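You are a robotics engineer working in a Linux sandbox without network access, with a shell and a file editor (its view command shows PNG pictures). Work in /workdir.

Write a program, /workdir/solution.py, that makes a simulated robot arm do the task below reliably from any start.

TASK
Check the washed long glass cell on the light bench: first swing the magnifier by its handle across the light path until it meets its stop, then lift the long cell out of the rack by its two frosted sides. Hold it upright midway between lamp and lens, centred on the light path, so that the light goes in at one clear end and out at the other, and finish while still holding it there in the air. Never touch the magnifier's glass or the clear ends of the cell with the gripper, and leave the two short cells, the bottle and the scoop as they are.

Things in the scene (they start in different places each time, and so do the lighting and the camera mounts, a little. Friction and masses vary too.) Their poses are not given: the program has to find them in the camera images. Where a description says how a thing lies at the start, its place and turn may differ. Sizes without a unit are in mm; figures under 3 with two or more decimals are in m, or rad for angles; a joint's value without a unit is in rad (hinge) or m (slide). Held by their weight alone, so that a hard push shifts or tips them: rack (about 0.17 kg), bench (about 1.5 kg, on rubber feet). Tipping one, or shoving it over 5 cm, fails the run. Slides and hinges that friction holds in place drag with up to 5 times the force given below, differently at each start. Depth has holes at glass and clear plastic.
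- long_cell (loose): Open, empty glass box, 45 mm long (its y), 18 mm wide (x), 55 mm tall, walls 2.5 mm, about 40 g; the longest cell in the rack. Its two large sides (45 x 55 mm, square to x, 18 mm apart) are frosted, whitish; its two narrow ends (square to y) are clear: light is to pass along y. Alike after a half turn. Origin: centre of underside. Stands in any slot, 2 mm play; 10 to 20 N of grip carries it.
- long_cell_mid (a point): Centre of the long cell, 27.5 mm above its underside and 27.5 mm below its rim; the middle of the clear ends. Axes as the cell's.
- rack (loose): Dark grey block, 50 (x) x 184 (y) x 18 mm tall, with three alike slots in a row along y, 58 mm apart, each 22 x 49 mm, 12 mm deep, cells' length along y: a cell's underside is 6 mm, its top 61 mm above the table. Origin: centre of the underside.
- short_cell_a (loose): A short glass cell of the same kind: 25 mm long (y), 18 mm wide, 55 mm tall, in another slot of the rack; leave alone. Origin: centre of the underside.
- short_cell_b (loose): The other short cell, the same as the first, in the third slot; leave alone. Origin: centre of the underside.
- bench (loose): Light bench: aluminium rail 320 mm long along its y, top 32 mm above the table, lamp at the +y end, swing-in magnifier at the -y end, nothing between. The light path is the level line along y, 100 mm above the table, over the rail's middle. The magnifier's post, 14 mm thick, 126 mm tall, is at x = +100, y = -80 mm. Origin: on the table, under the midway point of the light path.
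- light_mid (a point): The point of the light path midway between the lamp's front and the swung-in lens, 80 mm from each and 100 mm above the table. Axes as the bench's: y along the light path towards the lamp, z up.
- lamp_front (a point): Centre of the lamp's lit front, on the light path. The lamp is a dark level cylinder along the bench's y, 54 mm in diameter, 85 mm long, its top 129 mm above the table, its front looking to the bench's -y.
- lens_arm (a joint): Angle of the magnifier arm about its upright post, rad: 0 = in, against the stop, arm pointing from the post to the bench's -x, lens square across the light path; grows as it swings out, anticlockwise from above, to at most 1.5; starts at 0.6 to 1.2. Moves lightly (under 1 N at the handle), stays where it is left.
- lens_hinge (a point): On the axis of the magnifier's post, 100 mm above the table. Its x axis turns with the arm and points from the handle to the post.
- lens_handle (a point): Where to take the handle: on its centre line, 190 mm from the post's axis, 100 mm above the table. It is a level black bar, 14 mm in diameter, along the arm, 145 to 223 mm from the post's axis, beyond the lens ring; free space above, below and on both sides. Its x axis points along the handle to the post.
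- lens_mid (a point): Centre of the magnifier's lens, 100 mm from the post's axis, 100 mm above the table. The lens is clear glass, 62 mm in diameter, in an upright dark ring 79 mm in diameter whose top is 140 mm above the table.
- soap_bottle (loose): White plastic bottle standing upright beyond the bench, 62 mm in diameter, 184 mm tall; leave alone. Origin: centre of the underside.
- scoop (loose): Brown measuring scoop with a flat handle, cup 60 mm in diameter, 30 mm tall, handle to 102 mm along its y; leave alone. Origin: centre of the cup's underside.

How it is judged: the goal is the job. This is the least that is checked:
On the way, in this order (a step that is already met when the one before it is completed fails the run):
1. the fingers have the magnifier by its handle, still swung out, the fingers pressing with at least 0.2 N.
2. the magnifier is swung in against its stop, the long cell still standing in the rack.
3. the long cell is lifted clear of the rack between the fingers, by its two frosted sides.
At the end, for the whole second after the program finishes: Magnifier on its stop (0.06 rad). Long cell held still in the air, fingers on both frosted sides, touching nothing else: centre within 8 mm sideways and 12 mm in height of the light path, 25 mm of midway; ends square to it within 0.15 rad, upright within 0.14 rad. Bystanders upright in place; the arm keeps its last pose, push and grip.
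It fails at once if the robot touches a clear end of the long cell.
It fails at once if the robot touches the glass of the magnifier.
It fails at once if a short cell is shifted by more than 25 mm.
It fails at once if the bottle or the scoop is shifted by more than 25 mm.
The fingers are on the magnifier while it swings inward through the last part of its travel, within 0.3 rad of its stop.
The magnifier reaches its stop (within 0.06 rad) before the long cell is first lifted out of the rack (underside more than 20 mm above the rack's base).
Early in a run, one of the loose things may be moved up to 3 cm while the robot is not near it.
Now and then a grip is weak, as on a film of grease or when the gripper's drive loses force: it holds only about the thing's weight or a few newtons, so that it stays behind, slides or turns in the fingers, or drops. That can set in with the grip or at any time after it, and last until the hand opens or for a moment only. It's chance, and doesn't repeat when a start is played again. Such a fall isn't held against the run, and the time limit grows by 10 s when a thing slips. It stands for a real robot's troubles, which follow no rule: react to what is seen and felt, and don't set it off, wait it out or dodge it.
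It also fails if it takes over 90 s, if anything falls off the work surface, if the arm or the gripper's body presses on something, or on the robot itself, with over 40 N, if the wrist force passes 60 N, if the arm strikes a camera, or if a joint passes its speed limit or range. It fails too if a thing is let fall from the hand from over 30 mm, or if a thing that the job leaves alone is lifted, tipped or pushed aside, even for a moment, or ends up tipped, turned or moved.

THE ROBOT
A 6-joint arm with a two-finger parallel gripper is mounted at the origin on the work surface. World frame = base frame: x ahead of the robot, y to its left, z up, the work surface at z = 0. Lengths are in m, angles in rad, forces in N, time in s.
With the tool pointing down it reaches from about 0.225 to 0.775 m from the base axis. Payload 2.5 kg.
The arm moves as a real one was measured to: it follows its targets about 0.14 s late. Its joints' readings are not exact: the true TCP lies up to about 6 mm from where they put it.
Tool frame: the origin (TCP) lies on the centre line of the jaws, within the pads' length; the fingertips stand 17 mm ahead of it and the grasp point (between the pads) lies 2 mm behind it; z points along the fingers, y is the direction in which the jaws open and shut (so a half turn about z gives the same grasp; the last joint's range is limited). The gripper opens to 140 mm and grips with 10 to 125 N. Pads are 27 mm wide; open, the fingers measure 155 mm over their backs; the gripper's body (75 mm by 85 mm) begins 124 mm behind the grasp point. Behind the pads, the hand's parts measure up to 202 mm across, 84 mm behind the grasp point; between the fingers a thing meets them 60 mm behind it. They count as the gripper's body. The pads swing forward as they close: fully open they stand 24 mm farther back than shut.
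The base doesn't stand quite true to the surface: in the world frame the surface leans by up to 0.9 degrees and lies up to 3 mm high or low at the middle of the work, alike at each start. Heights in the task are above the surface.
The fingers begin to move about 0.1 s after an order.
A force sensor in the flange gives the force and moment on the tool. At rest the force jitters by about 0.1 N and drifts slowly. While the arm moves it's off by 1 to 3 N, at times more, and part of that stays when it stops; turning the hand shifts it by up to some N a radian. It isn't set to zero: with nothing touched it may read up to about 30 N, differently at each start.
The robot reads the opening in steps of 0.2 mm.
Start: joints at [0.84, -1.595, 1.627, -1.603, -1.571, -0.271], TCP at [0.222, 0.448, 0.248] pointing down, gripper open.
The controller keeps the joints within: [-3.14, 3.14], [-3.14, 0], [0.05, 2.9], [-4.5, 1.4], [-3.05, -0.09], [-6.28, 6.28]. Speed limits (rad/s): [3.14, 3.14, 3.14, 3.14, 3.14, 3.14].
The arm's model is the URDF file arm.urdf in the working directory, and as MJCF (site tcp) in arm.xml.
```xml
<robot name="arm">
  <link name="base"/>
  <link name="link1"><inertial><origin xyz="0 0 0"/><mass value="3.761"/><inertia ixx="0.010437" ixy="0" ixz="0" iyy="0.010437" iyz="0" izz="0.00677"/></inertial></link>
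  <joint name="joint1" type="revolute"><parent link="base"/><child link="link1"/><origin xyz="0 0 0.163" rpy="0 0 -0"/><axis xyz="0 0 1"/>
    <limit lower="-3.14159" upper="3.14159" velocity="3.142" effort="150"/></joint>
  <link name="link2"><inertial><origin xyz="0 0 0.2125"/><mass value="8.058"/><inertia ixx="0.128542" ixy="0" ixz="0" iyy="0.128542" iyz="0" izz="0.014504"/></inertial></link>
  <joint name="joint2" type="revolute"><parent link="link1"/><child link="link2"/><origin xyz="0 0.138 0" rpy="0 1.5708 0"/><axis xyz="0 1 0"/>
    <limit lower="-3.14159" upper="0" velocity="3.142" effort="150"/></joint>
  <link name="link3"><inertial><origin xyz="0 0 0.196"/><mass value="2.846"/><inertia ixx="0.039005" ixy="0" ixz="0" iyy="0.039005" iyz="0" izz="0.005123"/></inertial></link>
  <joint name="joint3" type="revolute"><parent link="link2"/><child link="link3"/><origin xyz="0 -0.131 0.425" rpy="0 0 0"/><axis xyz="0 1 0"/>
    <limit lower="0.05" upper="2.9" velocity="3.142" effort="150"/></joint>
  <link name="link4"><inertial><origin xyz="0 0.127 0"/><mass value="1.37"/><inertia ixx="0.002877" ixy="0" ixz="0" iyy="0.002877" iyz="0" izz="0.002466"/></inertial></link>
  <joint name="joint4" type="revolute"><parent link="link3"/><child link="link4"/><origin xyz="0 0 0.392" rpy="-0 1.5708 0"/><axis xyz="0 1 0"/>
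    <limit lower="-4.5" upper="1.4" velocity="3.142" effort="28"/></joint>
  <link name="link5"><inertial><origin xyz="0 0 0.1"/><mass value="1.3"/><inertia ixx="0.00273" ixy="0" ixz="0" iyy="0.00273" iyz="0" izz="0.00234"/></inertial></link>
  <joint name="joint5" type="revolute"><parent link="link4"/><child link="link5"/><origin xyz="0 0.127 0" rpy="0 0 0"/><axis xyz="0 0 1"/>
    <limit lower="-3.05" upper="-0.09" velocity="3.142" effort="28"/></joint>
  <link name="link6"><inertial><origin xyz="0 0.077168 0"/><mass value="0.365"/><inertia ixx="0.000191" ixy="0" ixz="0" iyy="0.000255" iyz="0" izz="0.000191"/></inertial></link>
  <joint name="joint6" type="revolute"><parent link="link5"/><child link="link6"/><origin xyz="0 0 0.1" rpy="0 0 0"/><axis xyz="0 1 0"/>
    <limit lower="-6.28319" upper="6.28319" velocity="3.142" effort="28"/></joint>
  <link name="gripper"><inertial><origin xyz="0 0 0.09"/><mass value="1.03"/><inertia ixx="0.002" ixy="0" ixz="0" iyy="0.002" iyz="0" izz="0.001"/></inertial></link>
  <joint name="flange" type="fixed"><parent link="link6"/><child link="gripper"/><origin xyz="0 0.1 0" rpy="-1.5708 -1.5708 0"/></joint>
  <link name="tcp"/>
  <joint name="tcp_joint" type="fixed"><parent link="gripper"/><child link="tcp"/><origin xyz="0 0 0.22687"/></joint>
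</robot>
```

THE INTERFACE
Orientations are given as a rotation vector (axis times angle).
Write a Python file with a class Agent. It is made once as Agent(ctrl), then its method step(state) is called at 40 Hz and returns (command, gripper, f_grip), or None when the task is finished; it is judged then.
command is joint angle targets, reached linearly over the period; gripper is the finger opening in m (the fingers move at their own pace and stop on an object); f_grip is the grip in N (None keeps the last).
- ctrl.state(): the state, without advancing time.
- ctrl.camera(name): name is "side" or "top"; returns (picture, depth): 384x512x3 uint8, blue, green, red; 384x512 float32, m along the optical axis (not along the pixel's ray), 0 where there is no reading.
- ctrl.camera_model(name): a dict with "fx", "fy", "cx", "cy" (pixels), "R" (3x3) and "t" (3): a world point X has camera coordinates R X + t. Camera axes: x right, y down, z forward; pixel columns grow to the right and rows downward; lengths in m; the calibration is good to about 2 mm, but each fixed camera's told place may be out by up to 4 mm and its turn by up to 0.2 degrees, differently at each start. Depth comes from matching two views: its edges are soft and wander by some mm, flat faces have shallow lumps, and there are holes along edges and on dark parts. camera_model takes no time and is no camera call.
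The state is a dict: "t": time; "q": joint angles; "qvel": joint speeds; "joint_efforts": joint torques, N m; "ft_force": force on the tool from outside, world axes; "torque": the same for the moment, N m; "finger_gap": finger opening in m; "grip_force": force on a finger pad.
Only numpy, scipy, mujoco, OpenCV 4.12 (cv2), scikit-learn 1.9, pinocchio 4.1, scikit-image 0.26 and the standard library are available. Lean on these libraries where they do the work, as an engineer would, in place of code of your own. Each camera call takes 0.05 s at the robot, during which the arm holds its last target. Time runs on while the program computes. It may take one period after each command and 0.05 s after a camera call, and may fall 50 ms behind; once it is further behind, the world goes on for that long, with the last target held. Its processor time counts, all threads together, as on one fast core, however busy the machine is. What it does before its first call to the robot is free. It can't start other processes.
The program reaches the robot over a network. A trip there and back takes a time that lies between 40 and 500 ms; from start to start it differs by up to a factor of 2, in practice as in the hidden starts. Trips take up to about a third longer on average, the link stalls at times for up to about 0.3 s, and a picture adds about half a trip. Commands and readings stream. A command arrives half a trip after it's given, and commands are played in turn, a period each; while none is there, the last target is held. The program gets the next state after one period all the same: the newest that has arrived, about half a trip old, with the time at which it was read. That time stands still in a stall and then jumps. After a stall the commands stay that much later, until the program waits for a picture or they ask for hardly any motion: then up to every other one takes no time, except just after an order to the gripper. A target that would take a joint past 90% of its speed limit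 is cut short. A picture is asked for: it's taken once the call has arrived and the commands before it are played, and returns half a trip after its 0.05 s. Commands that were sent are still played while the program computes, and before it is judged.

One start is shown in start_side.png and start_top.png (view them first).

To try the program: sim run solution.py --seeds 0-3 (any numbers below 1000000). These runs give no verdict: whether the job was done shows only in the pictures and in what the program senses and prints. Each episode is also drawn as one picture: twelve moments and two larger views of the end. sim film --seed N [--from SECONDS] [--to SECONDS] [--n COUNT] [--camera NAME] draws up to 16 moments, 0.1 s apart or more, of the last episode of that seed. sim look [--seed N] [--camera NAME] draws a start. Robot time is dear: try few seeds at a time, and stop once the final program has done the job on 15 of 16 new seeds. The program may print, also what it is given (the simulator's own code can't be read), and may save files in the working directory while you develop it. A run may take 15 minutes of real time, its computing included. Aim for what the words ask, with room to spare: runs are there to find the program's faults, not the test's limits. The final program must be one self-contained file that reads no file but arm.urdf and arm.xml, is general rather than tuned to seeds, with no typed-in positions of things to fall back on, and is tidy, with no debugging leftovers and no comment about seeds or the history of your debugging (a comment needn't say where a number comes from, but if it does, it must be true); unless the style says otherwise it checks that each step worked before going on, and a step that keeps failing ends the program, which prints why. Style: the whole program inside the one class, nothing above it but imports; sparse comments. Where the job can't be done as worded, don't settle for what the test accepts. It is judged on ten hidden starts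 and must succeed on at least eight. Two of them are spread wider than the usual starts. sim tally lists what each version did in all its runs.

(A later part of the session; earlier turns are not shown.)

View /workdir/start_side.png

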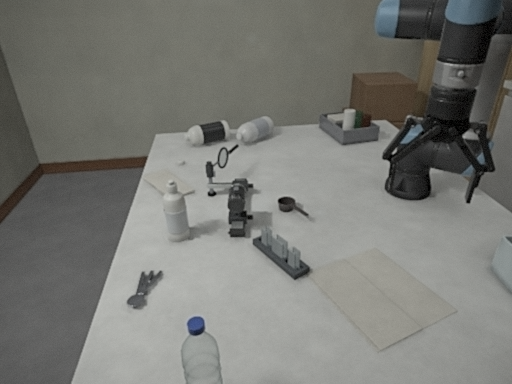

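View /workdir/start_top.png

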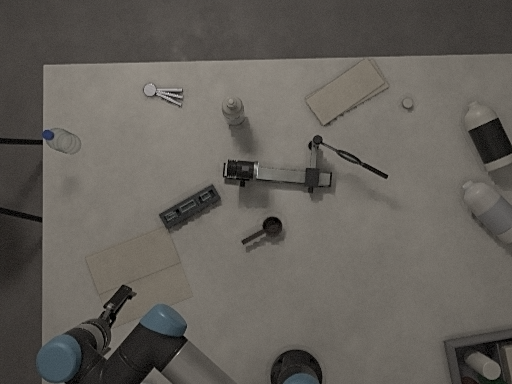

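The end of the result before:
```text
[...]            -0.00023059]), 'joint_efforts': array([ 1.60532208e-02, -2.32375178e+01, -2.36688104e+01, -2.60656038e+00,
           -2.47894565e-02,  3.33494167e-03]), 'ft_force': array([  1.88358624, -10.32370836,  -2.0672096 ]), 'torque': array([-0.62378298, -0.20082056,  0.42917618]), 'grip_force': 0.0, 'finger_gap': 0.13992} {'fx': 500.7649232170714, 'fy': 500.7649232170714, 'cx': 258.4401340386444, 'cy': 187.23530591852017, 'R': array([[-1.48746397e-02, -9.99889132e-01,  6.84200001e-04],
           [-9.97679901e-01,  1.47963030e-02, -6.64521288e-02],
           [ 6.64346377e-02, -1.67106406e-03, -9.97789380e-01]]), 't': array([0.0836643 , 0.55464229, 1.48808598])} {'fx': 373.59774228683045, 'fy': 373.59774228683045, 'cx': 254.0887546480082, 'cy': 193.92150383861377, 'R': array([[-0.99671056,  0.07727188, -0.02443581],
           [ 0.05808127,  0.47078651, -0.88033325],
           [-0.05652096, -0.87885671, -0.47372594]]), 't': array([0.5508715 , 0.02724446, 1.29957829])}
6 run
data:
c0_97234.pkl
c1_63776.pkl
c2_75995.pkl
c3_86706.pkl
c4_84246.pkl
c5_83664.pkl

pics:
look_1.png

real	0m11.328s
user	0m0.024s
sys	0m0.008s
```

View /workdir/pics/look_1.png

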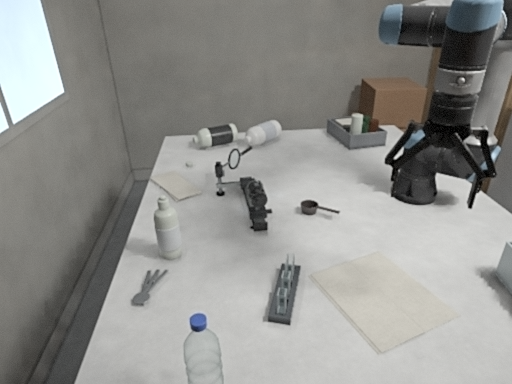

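```bash
cd /workdir; cd data; mv c2_* s0.pkl; mv c0_* s1.pkl; mv c1_* s2.pkl; mv c3_* s3.pkl; mv c4_* s4.pkl; mv c5_* s5.pkl; cd ..
cat > viz.py <<'E'
import numpy as np,pickle,cv2
def cloud(D,m):
    v,u=np.mgrid[:384,:512]
    P=np.stack([(u-m['cx'])/m['fx']*D,(v-m['cy'])/m['fy']*D,D],-1)
    return (P-m['t'])@m['R']
if __name__=='__main__':
  for cam,box in (('top',(110,70,430,290)),('side',(120,120,440,340))):
    rows=[]
    for s in range(6):
        d=pickle.load(open(f'data/s{s}.pkl','rb'))
        I=np.mean([a for a,b in d[cam]],0).astype(np.uint8);D=d[cam][0][1]
        Z=cloud(D,d[cam+'_m'])[...,2]
        c=cv2.applyColorMap(np.clip((Z+.01)/.15*255,0,255).astype(np.uint8),cv2.COLORMAP_TURBO);c[D==0]=0
        x0,y0,x1,y1=box
        rows.append(np.hstack([cv2.resize(a[y0:y1,x0:x1],None,fx=3,fy=3,interpolation=i) for a,i in((I,2),(c,0))]))
    cv2.imwrite(f'pics/{cam}0.png',np.vstack(rows[:3]));cv2.imwrite(f'pics/{cam}1.png',np.vstack(rows[3:]))
E
python viz.py
```

View /workdir/pics/top0.png

View /workdir/pics/side0.png

View /workdir/pics/top1.png

View /workdir/pics/side1.png

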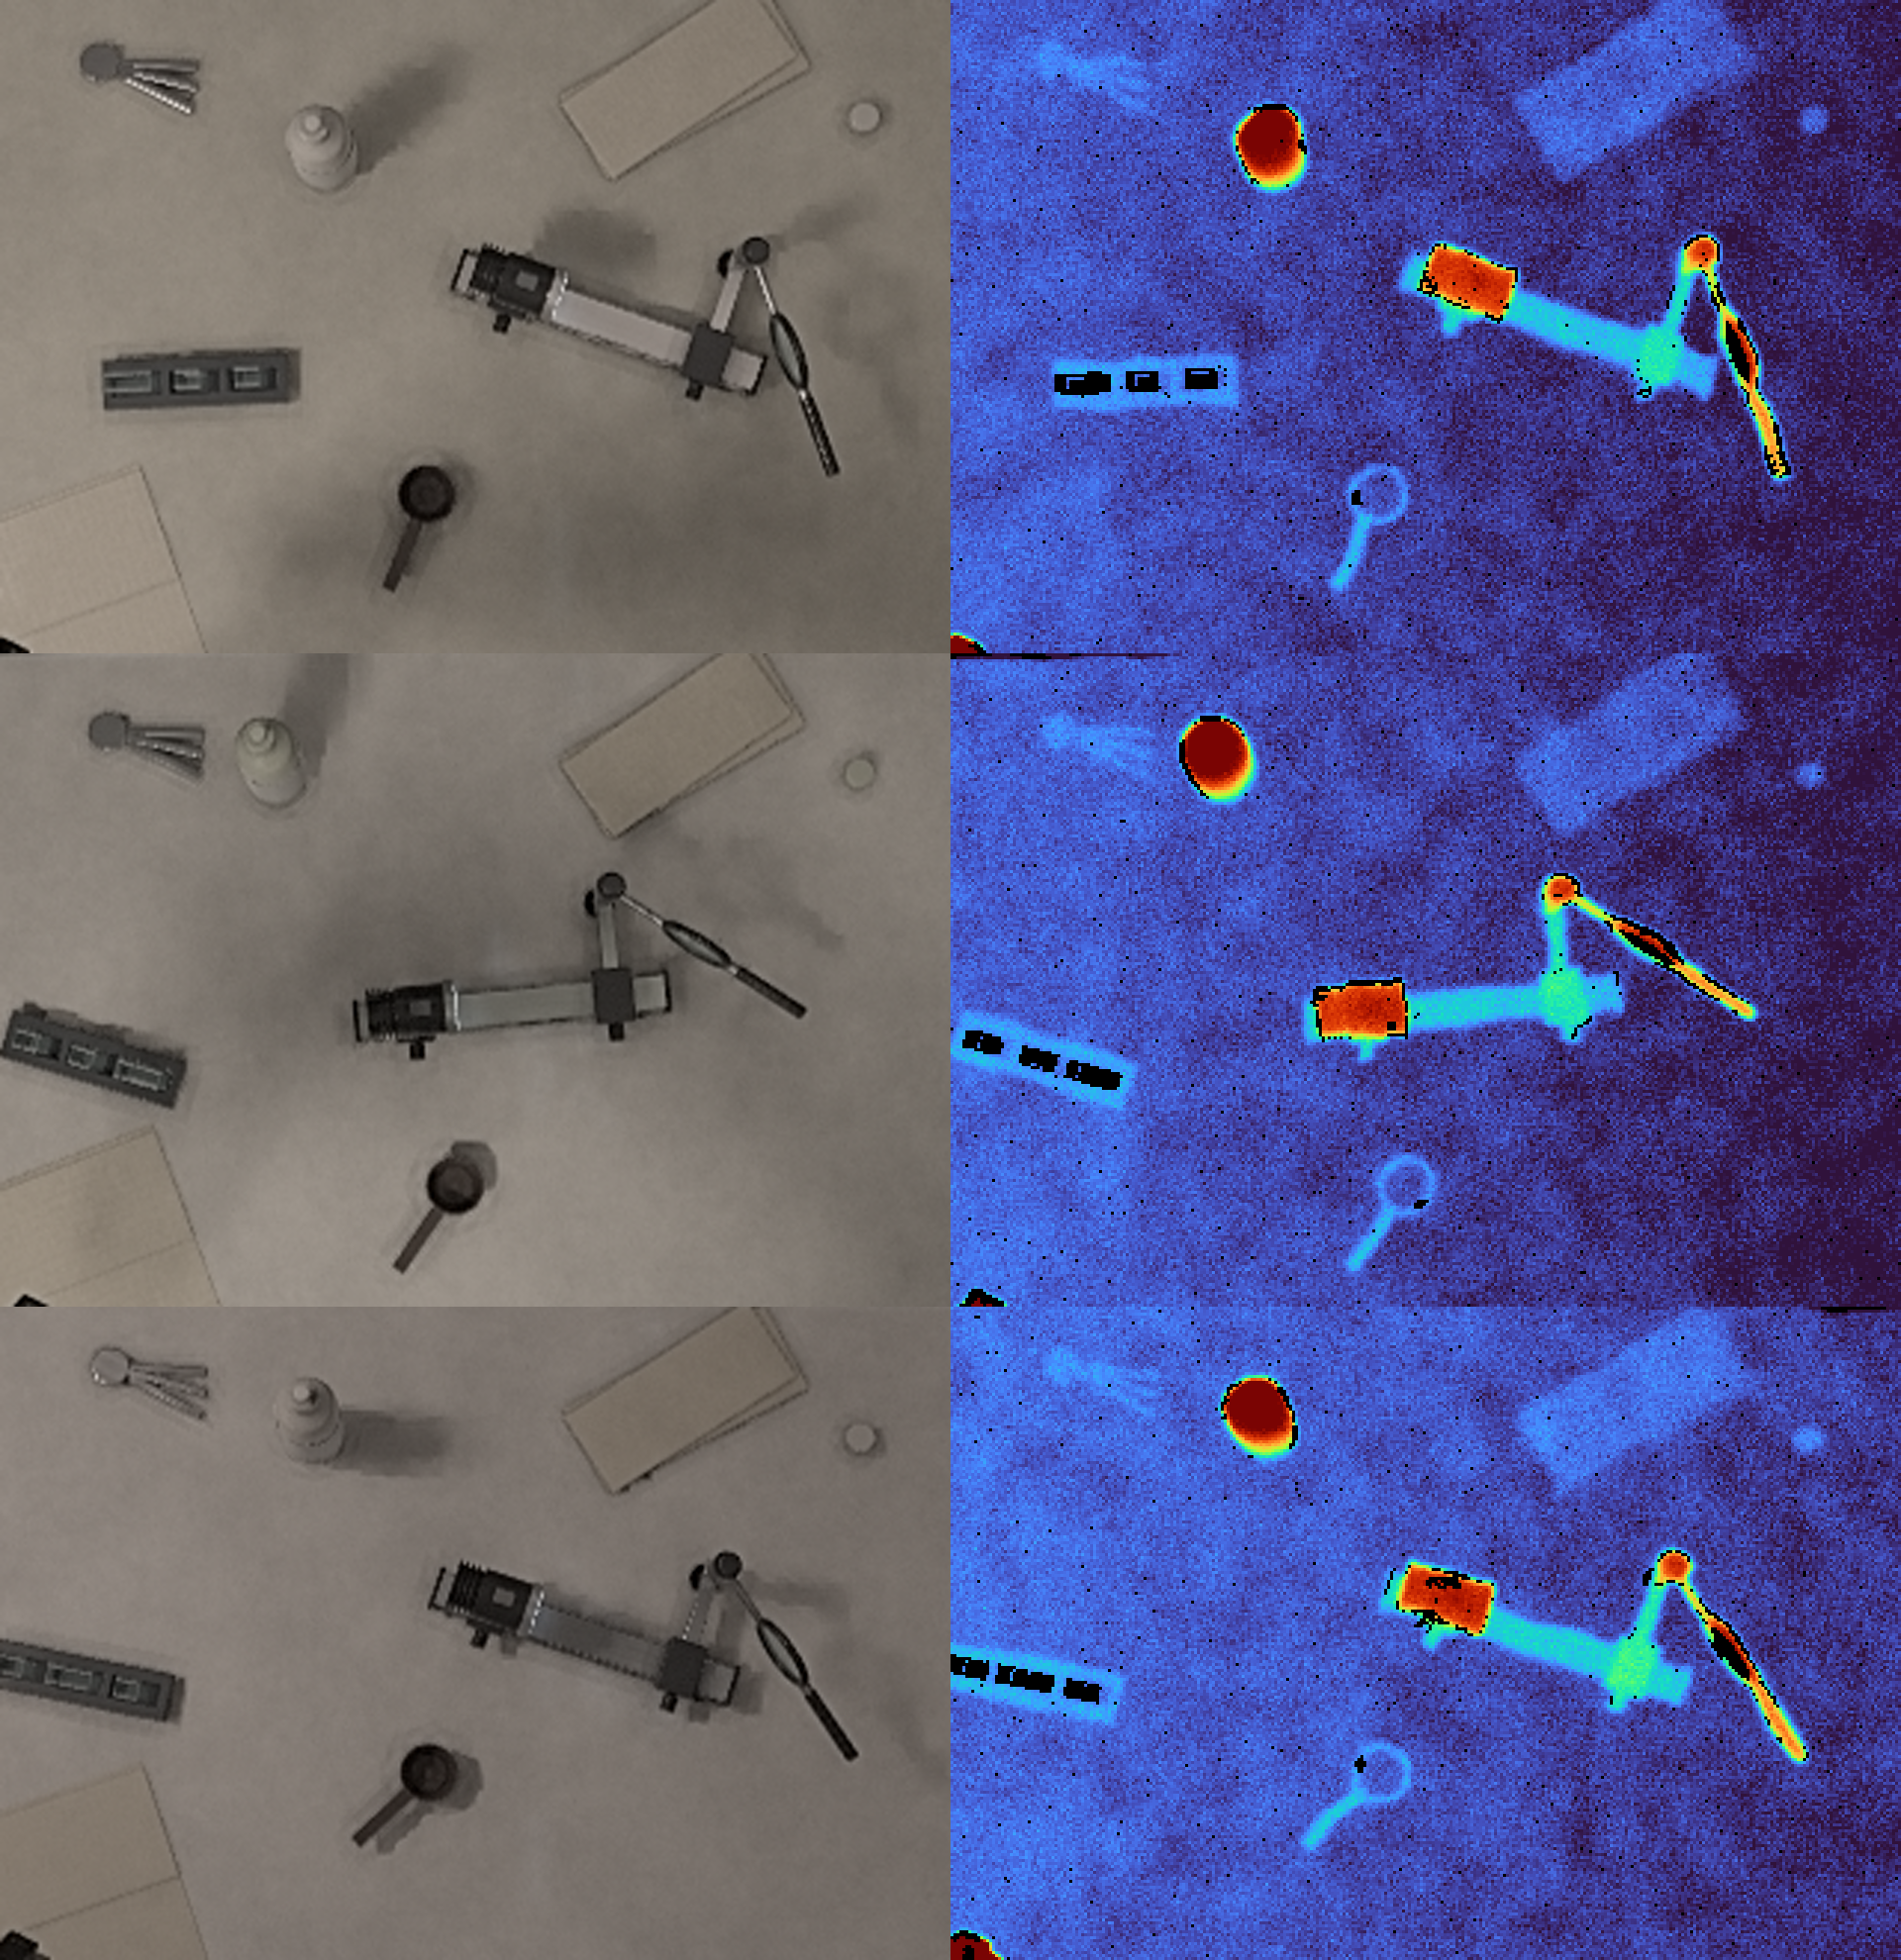

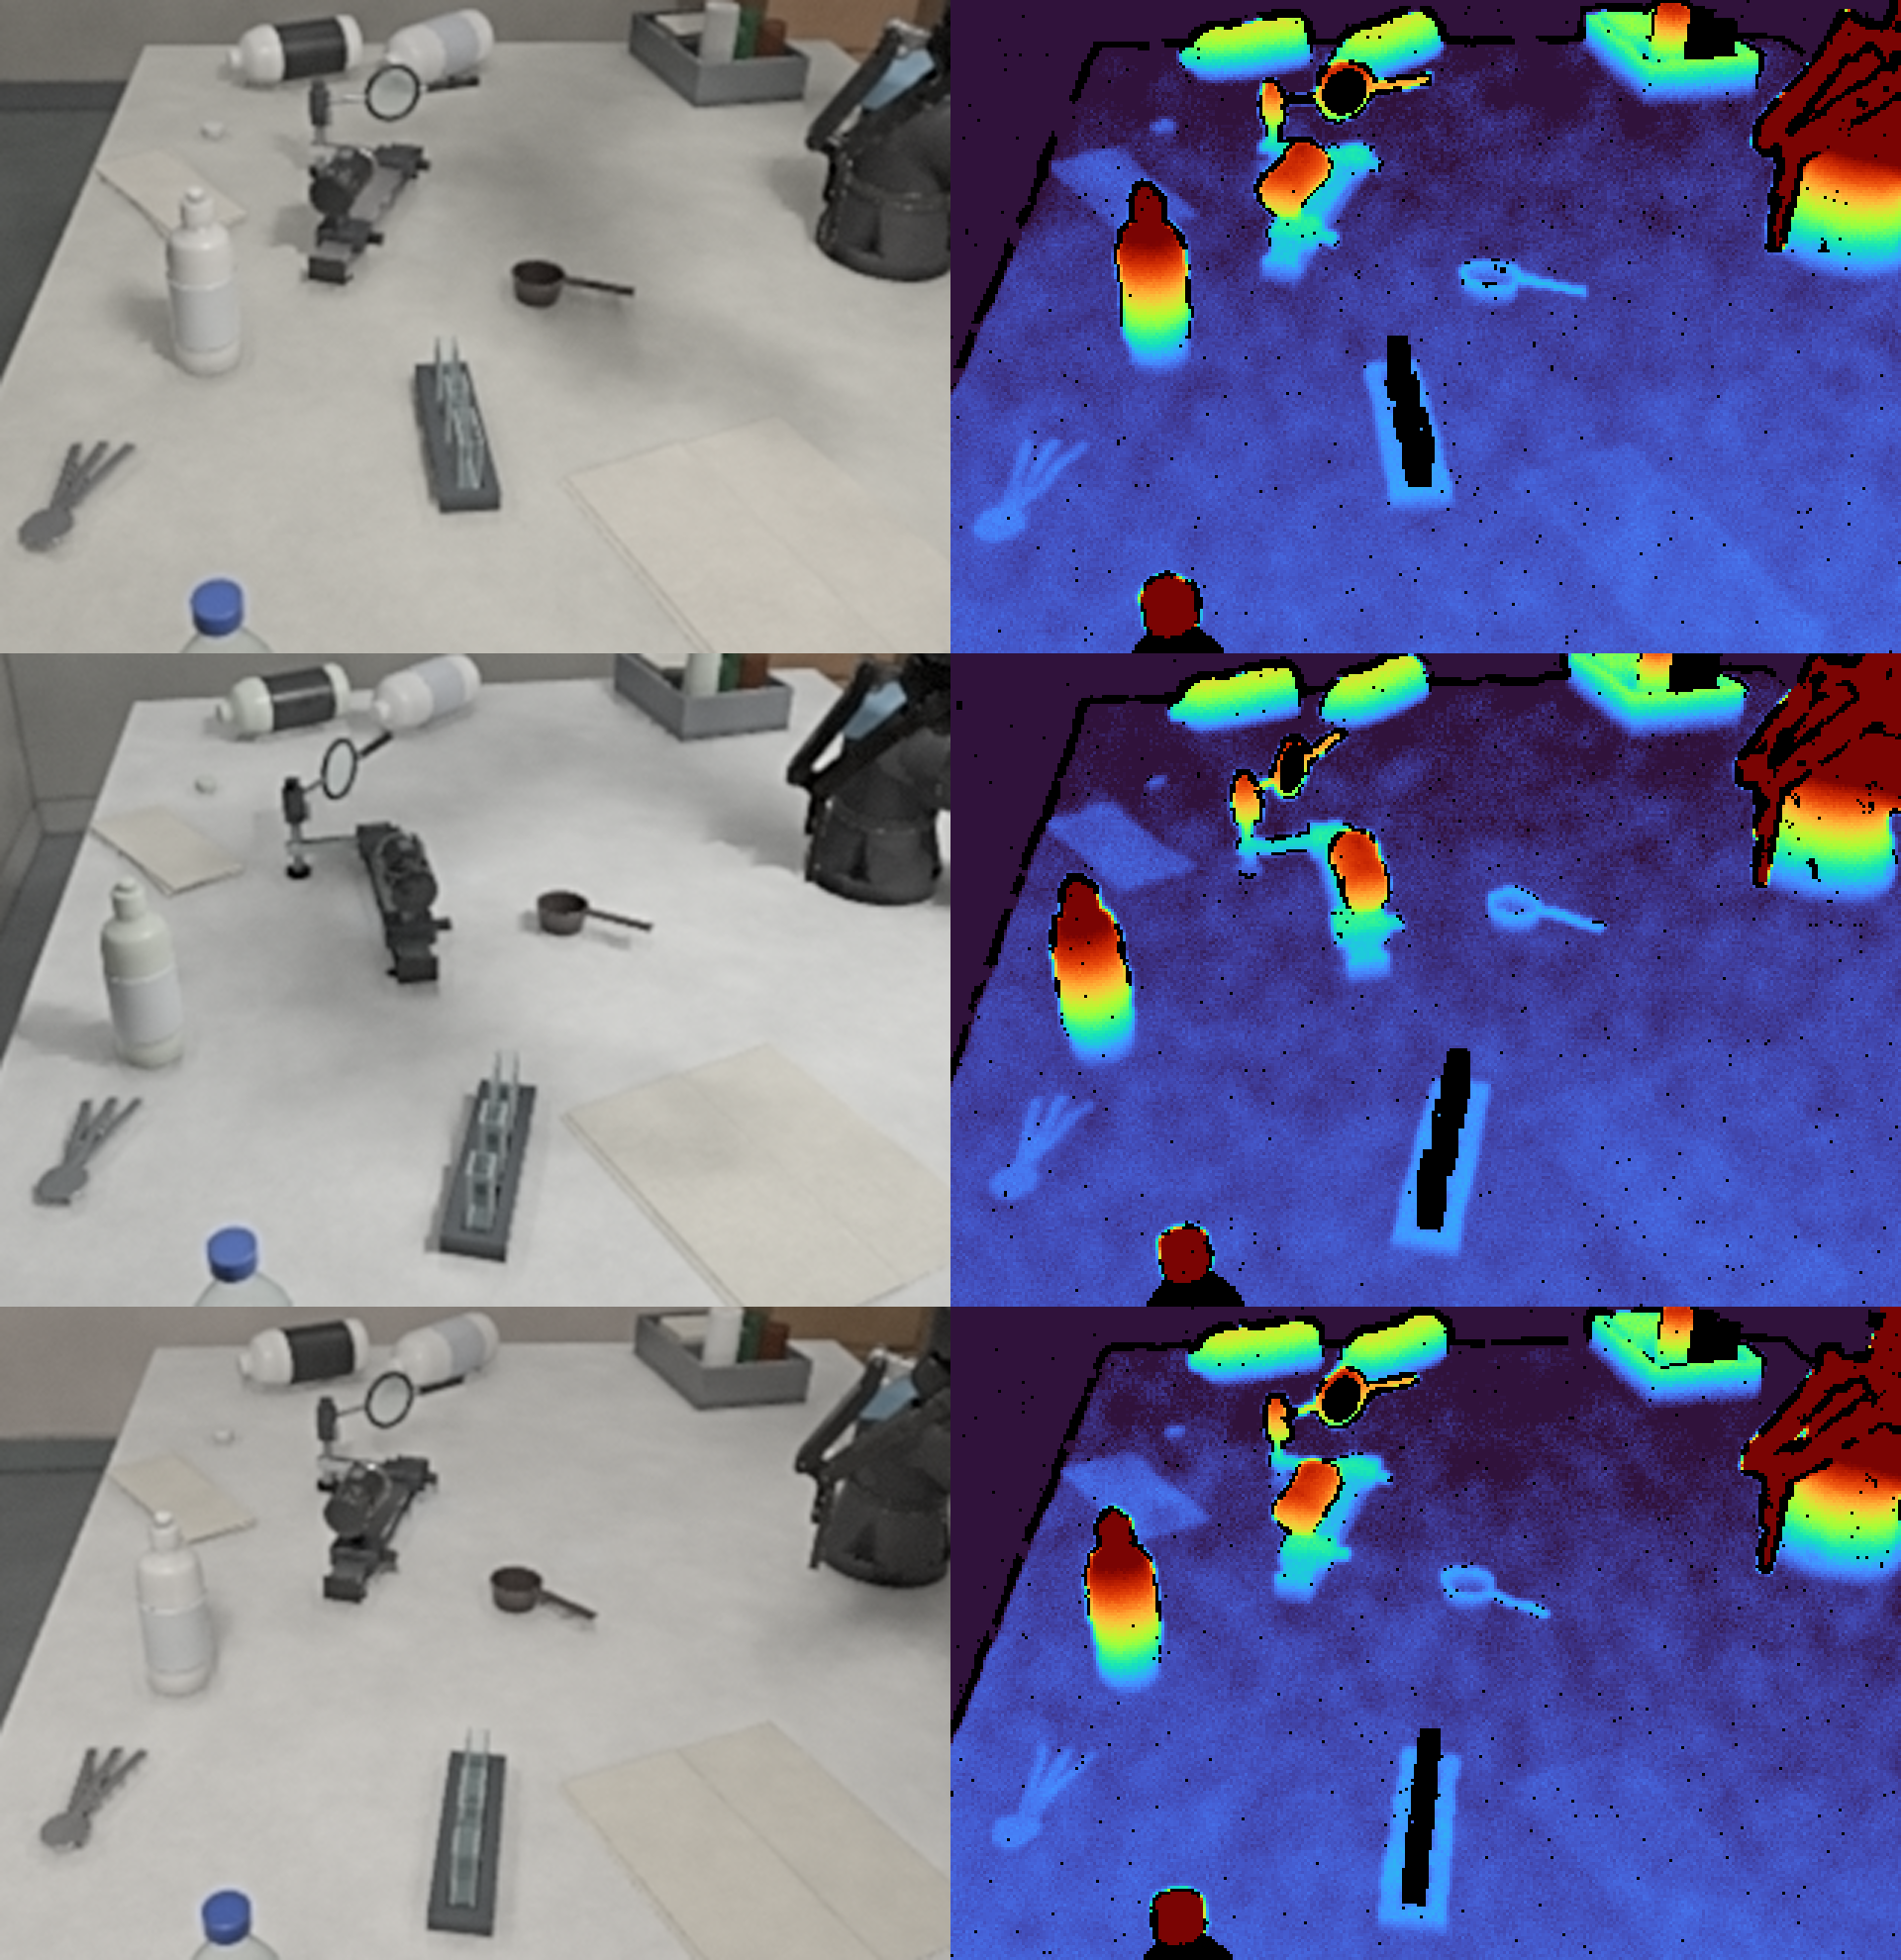

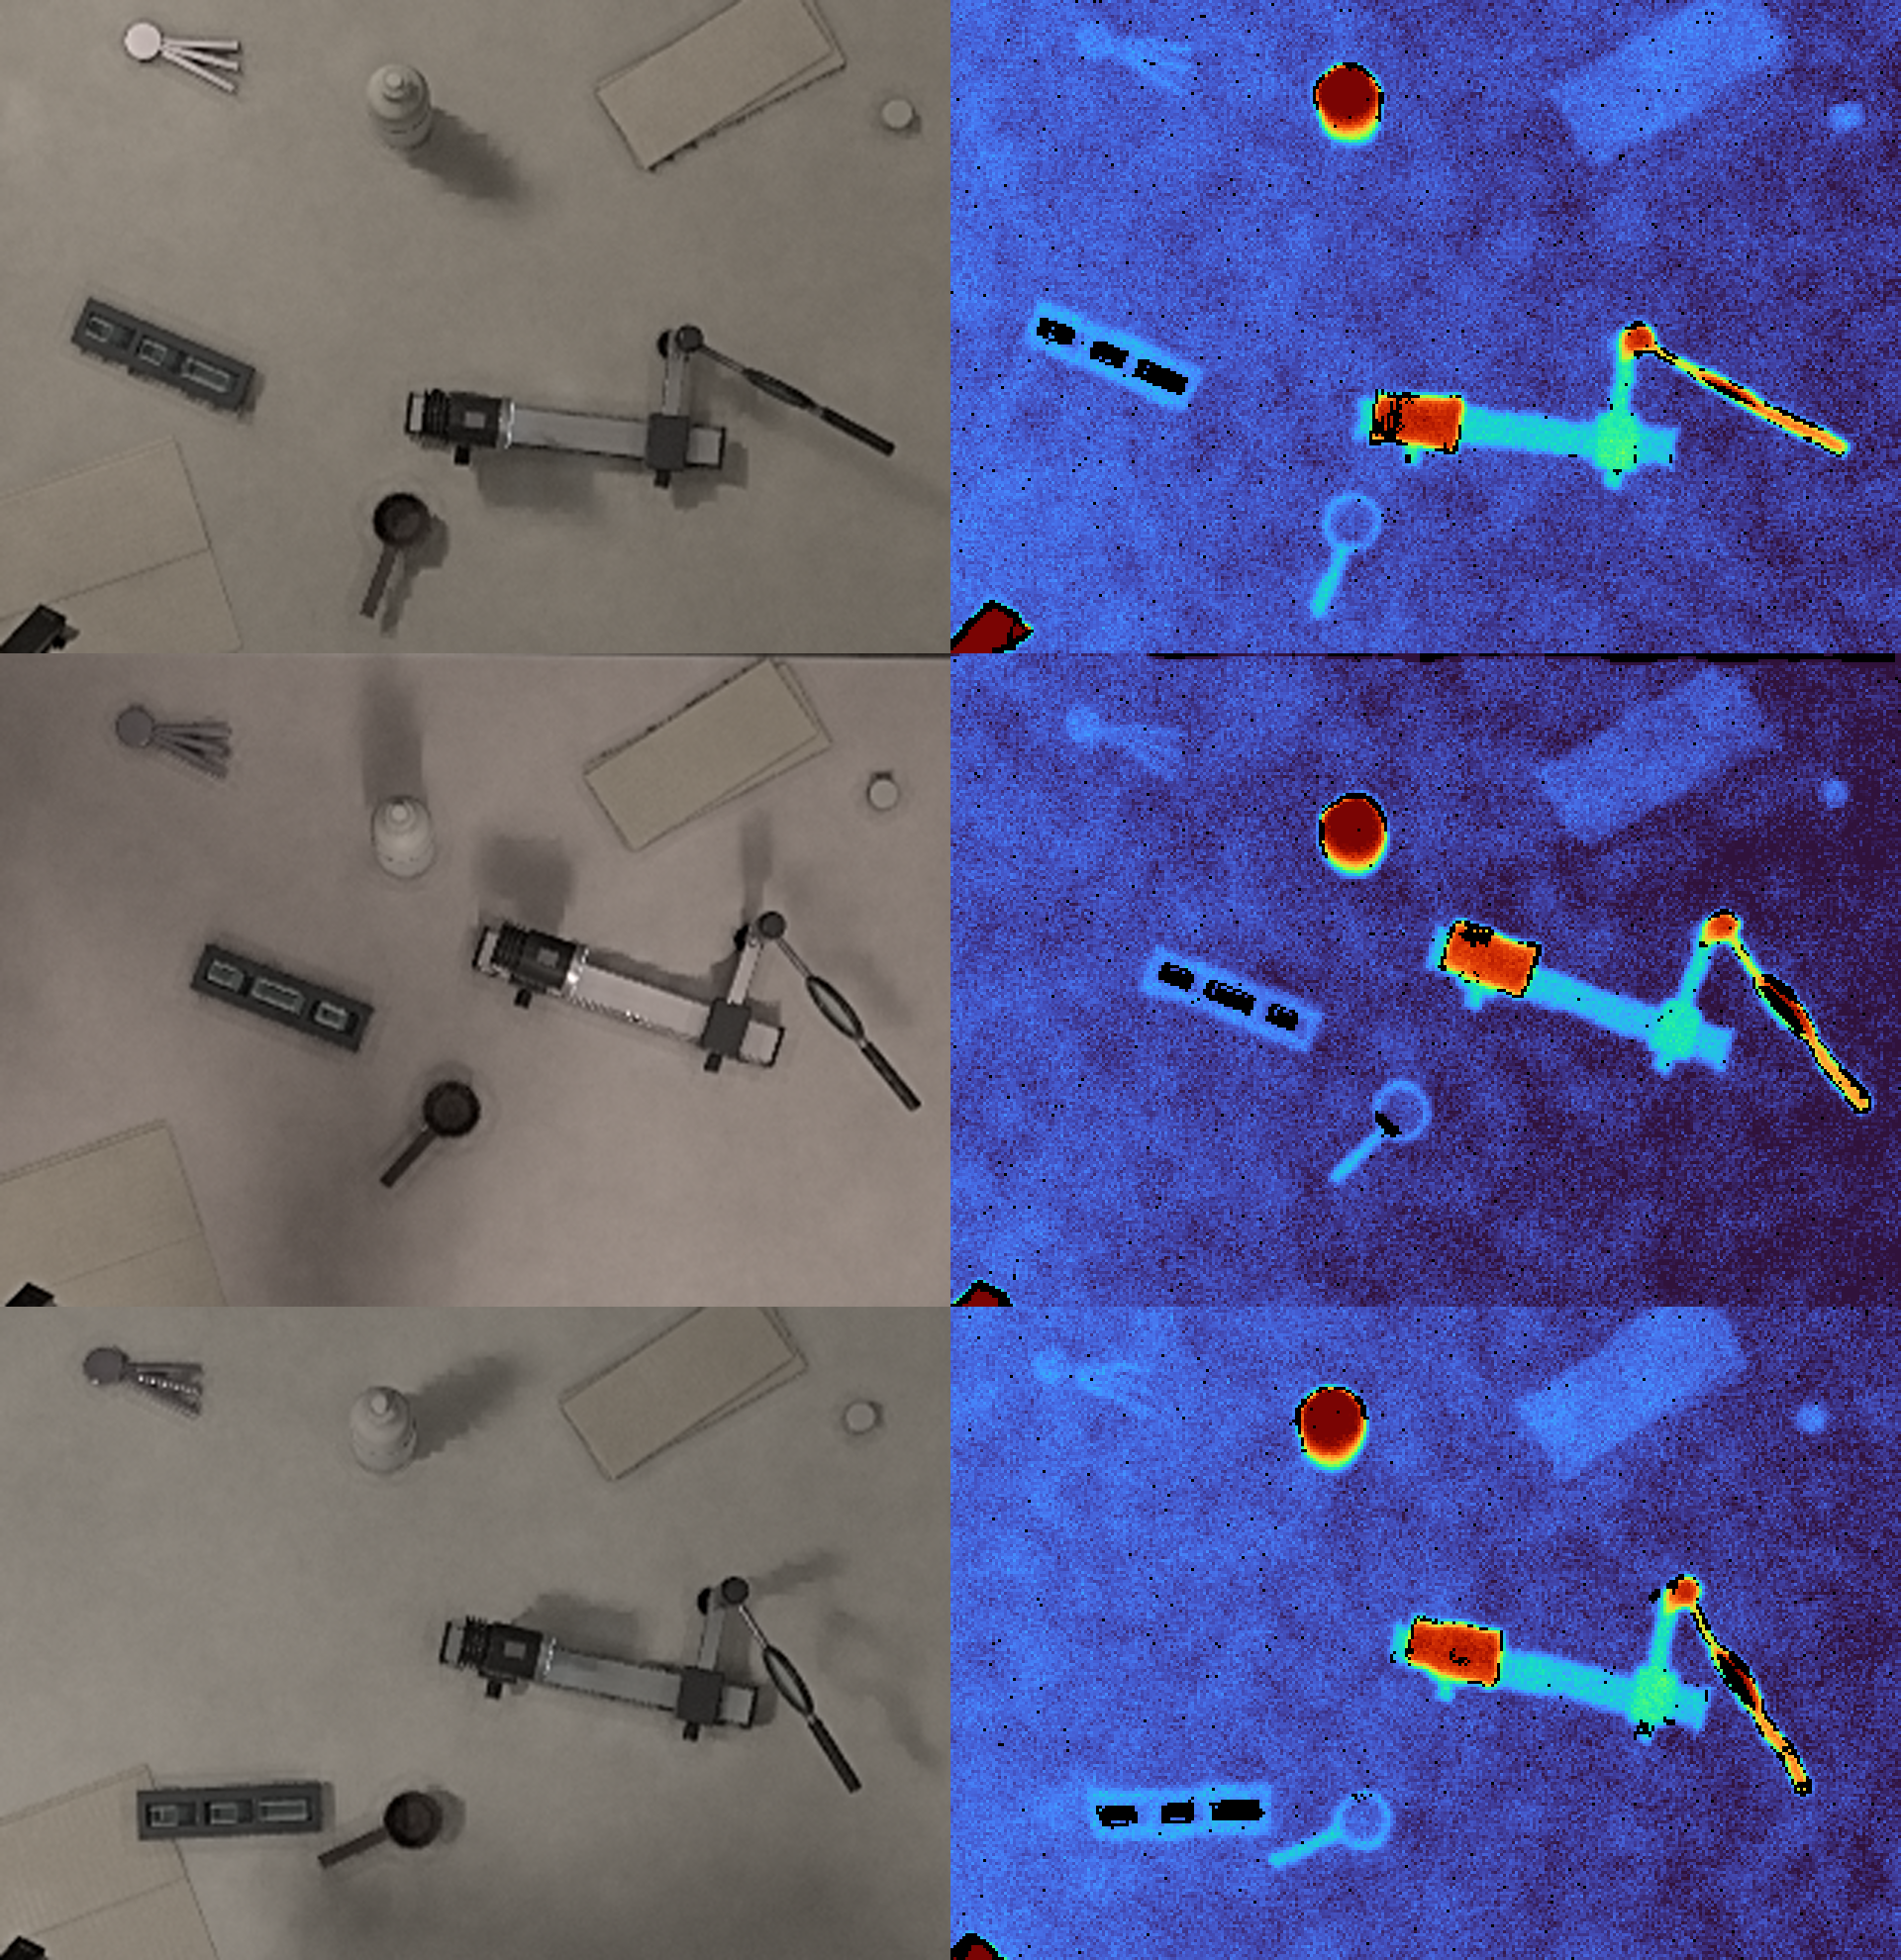

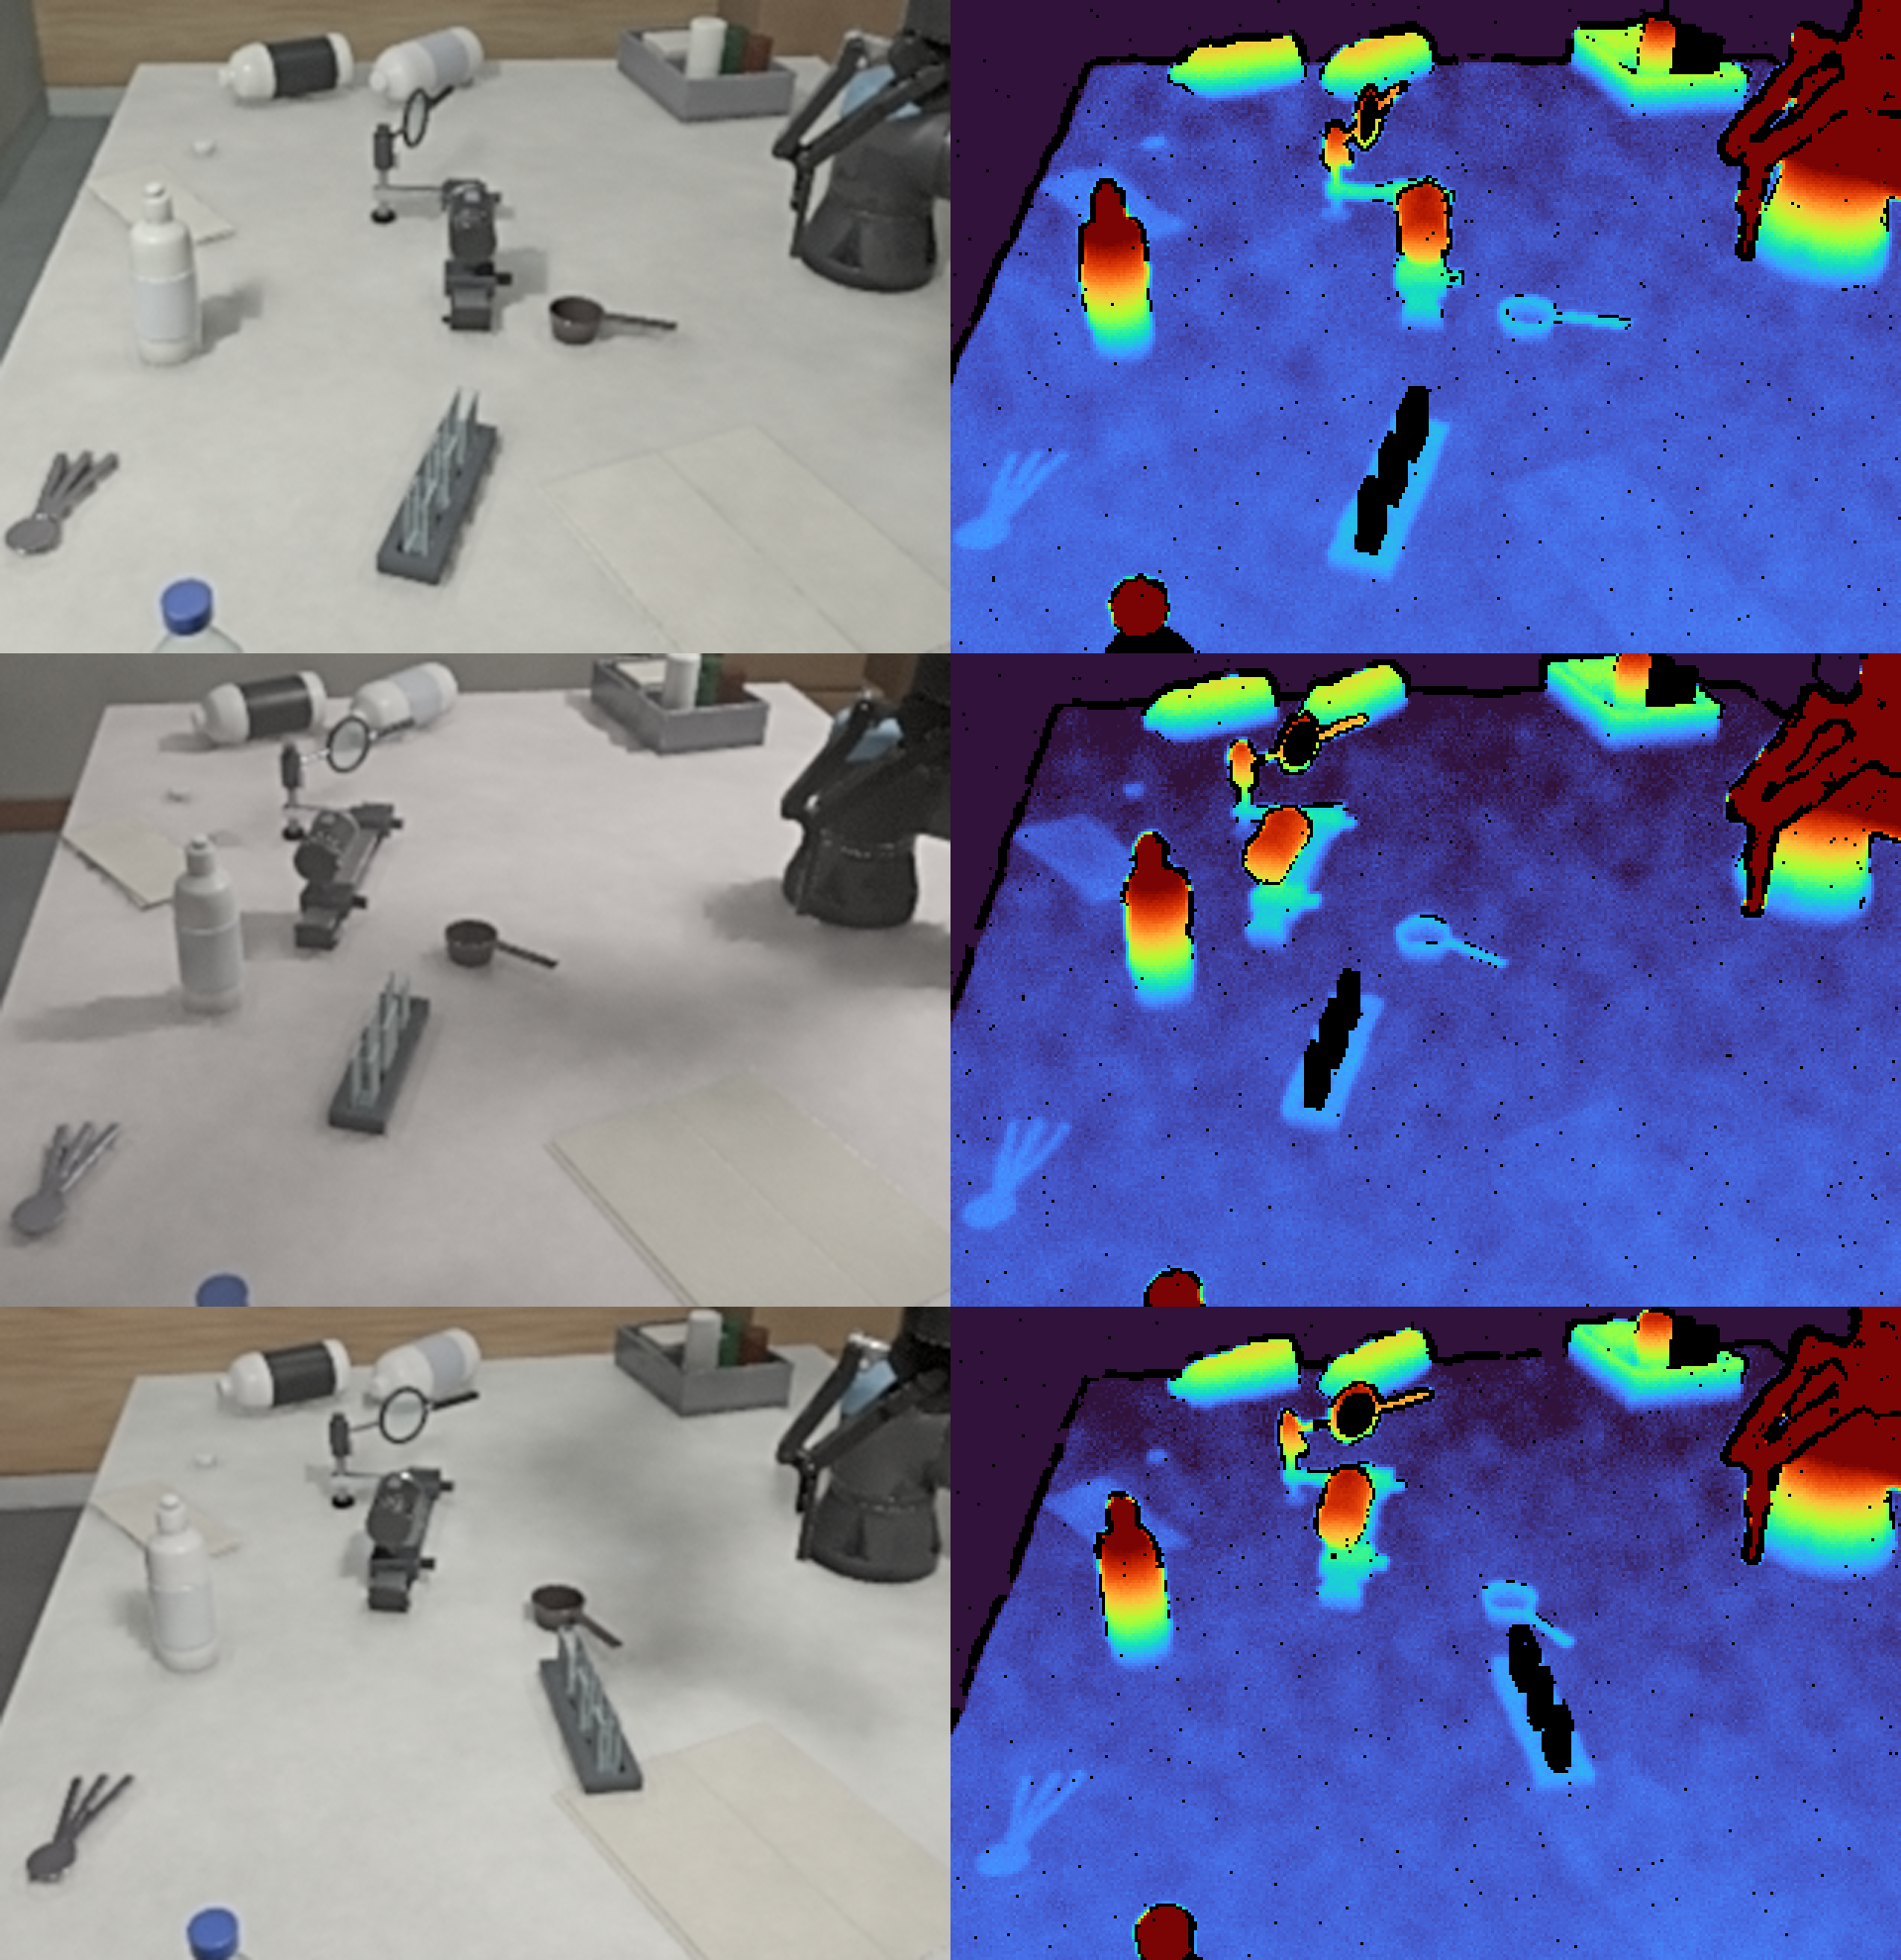

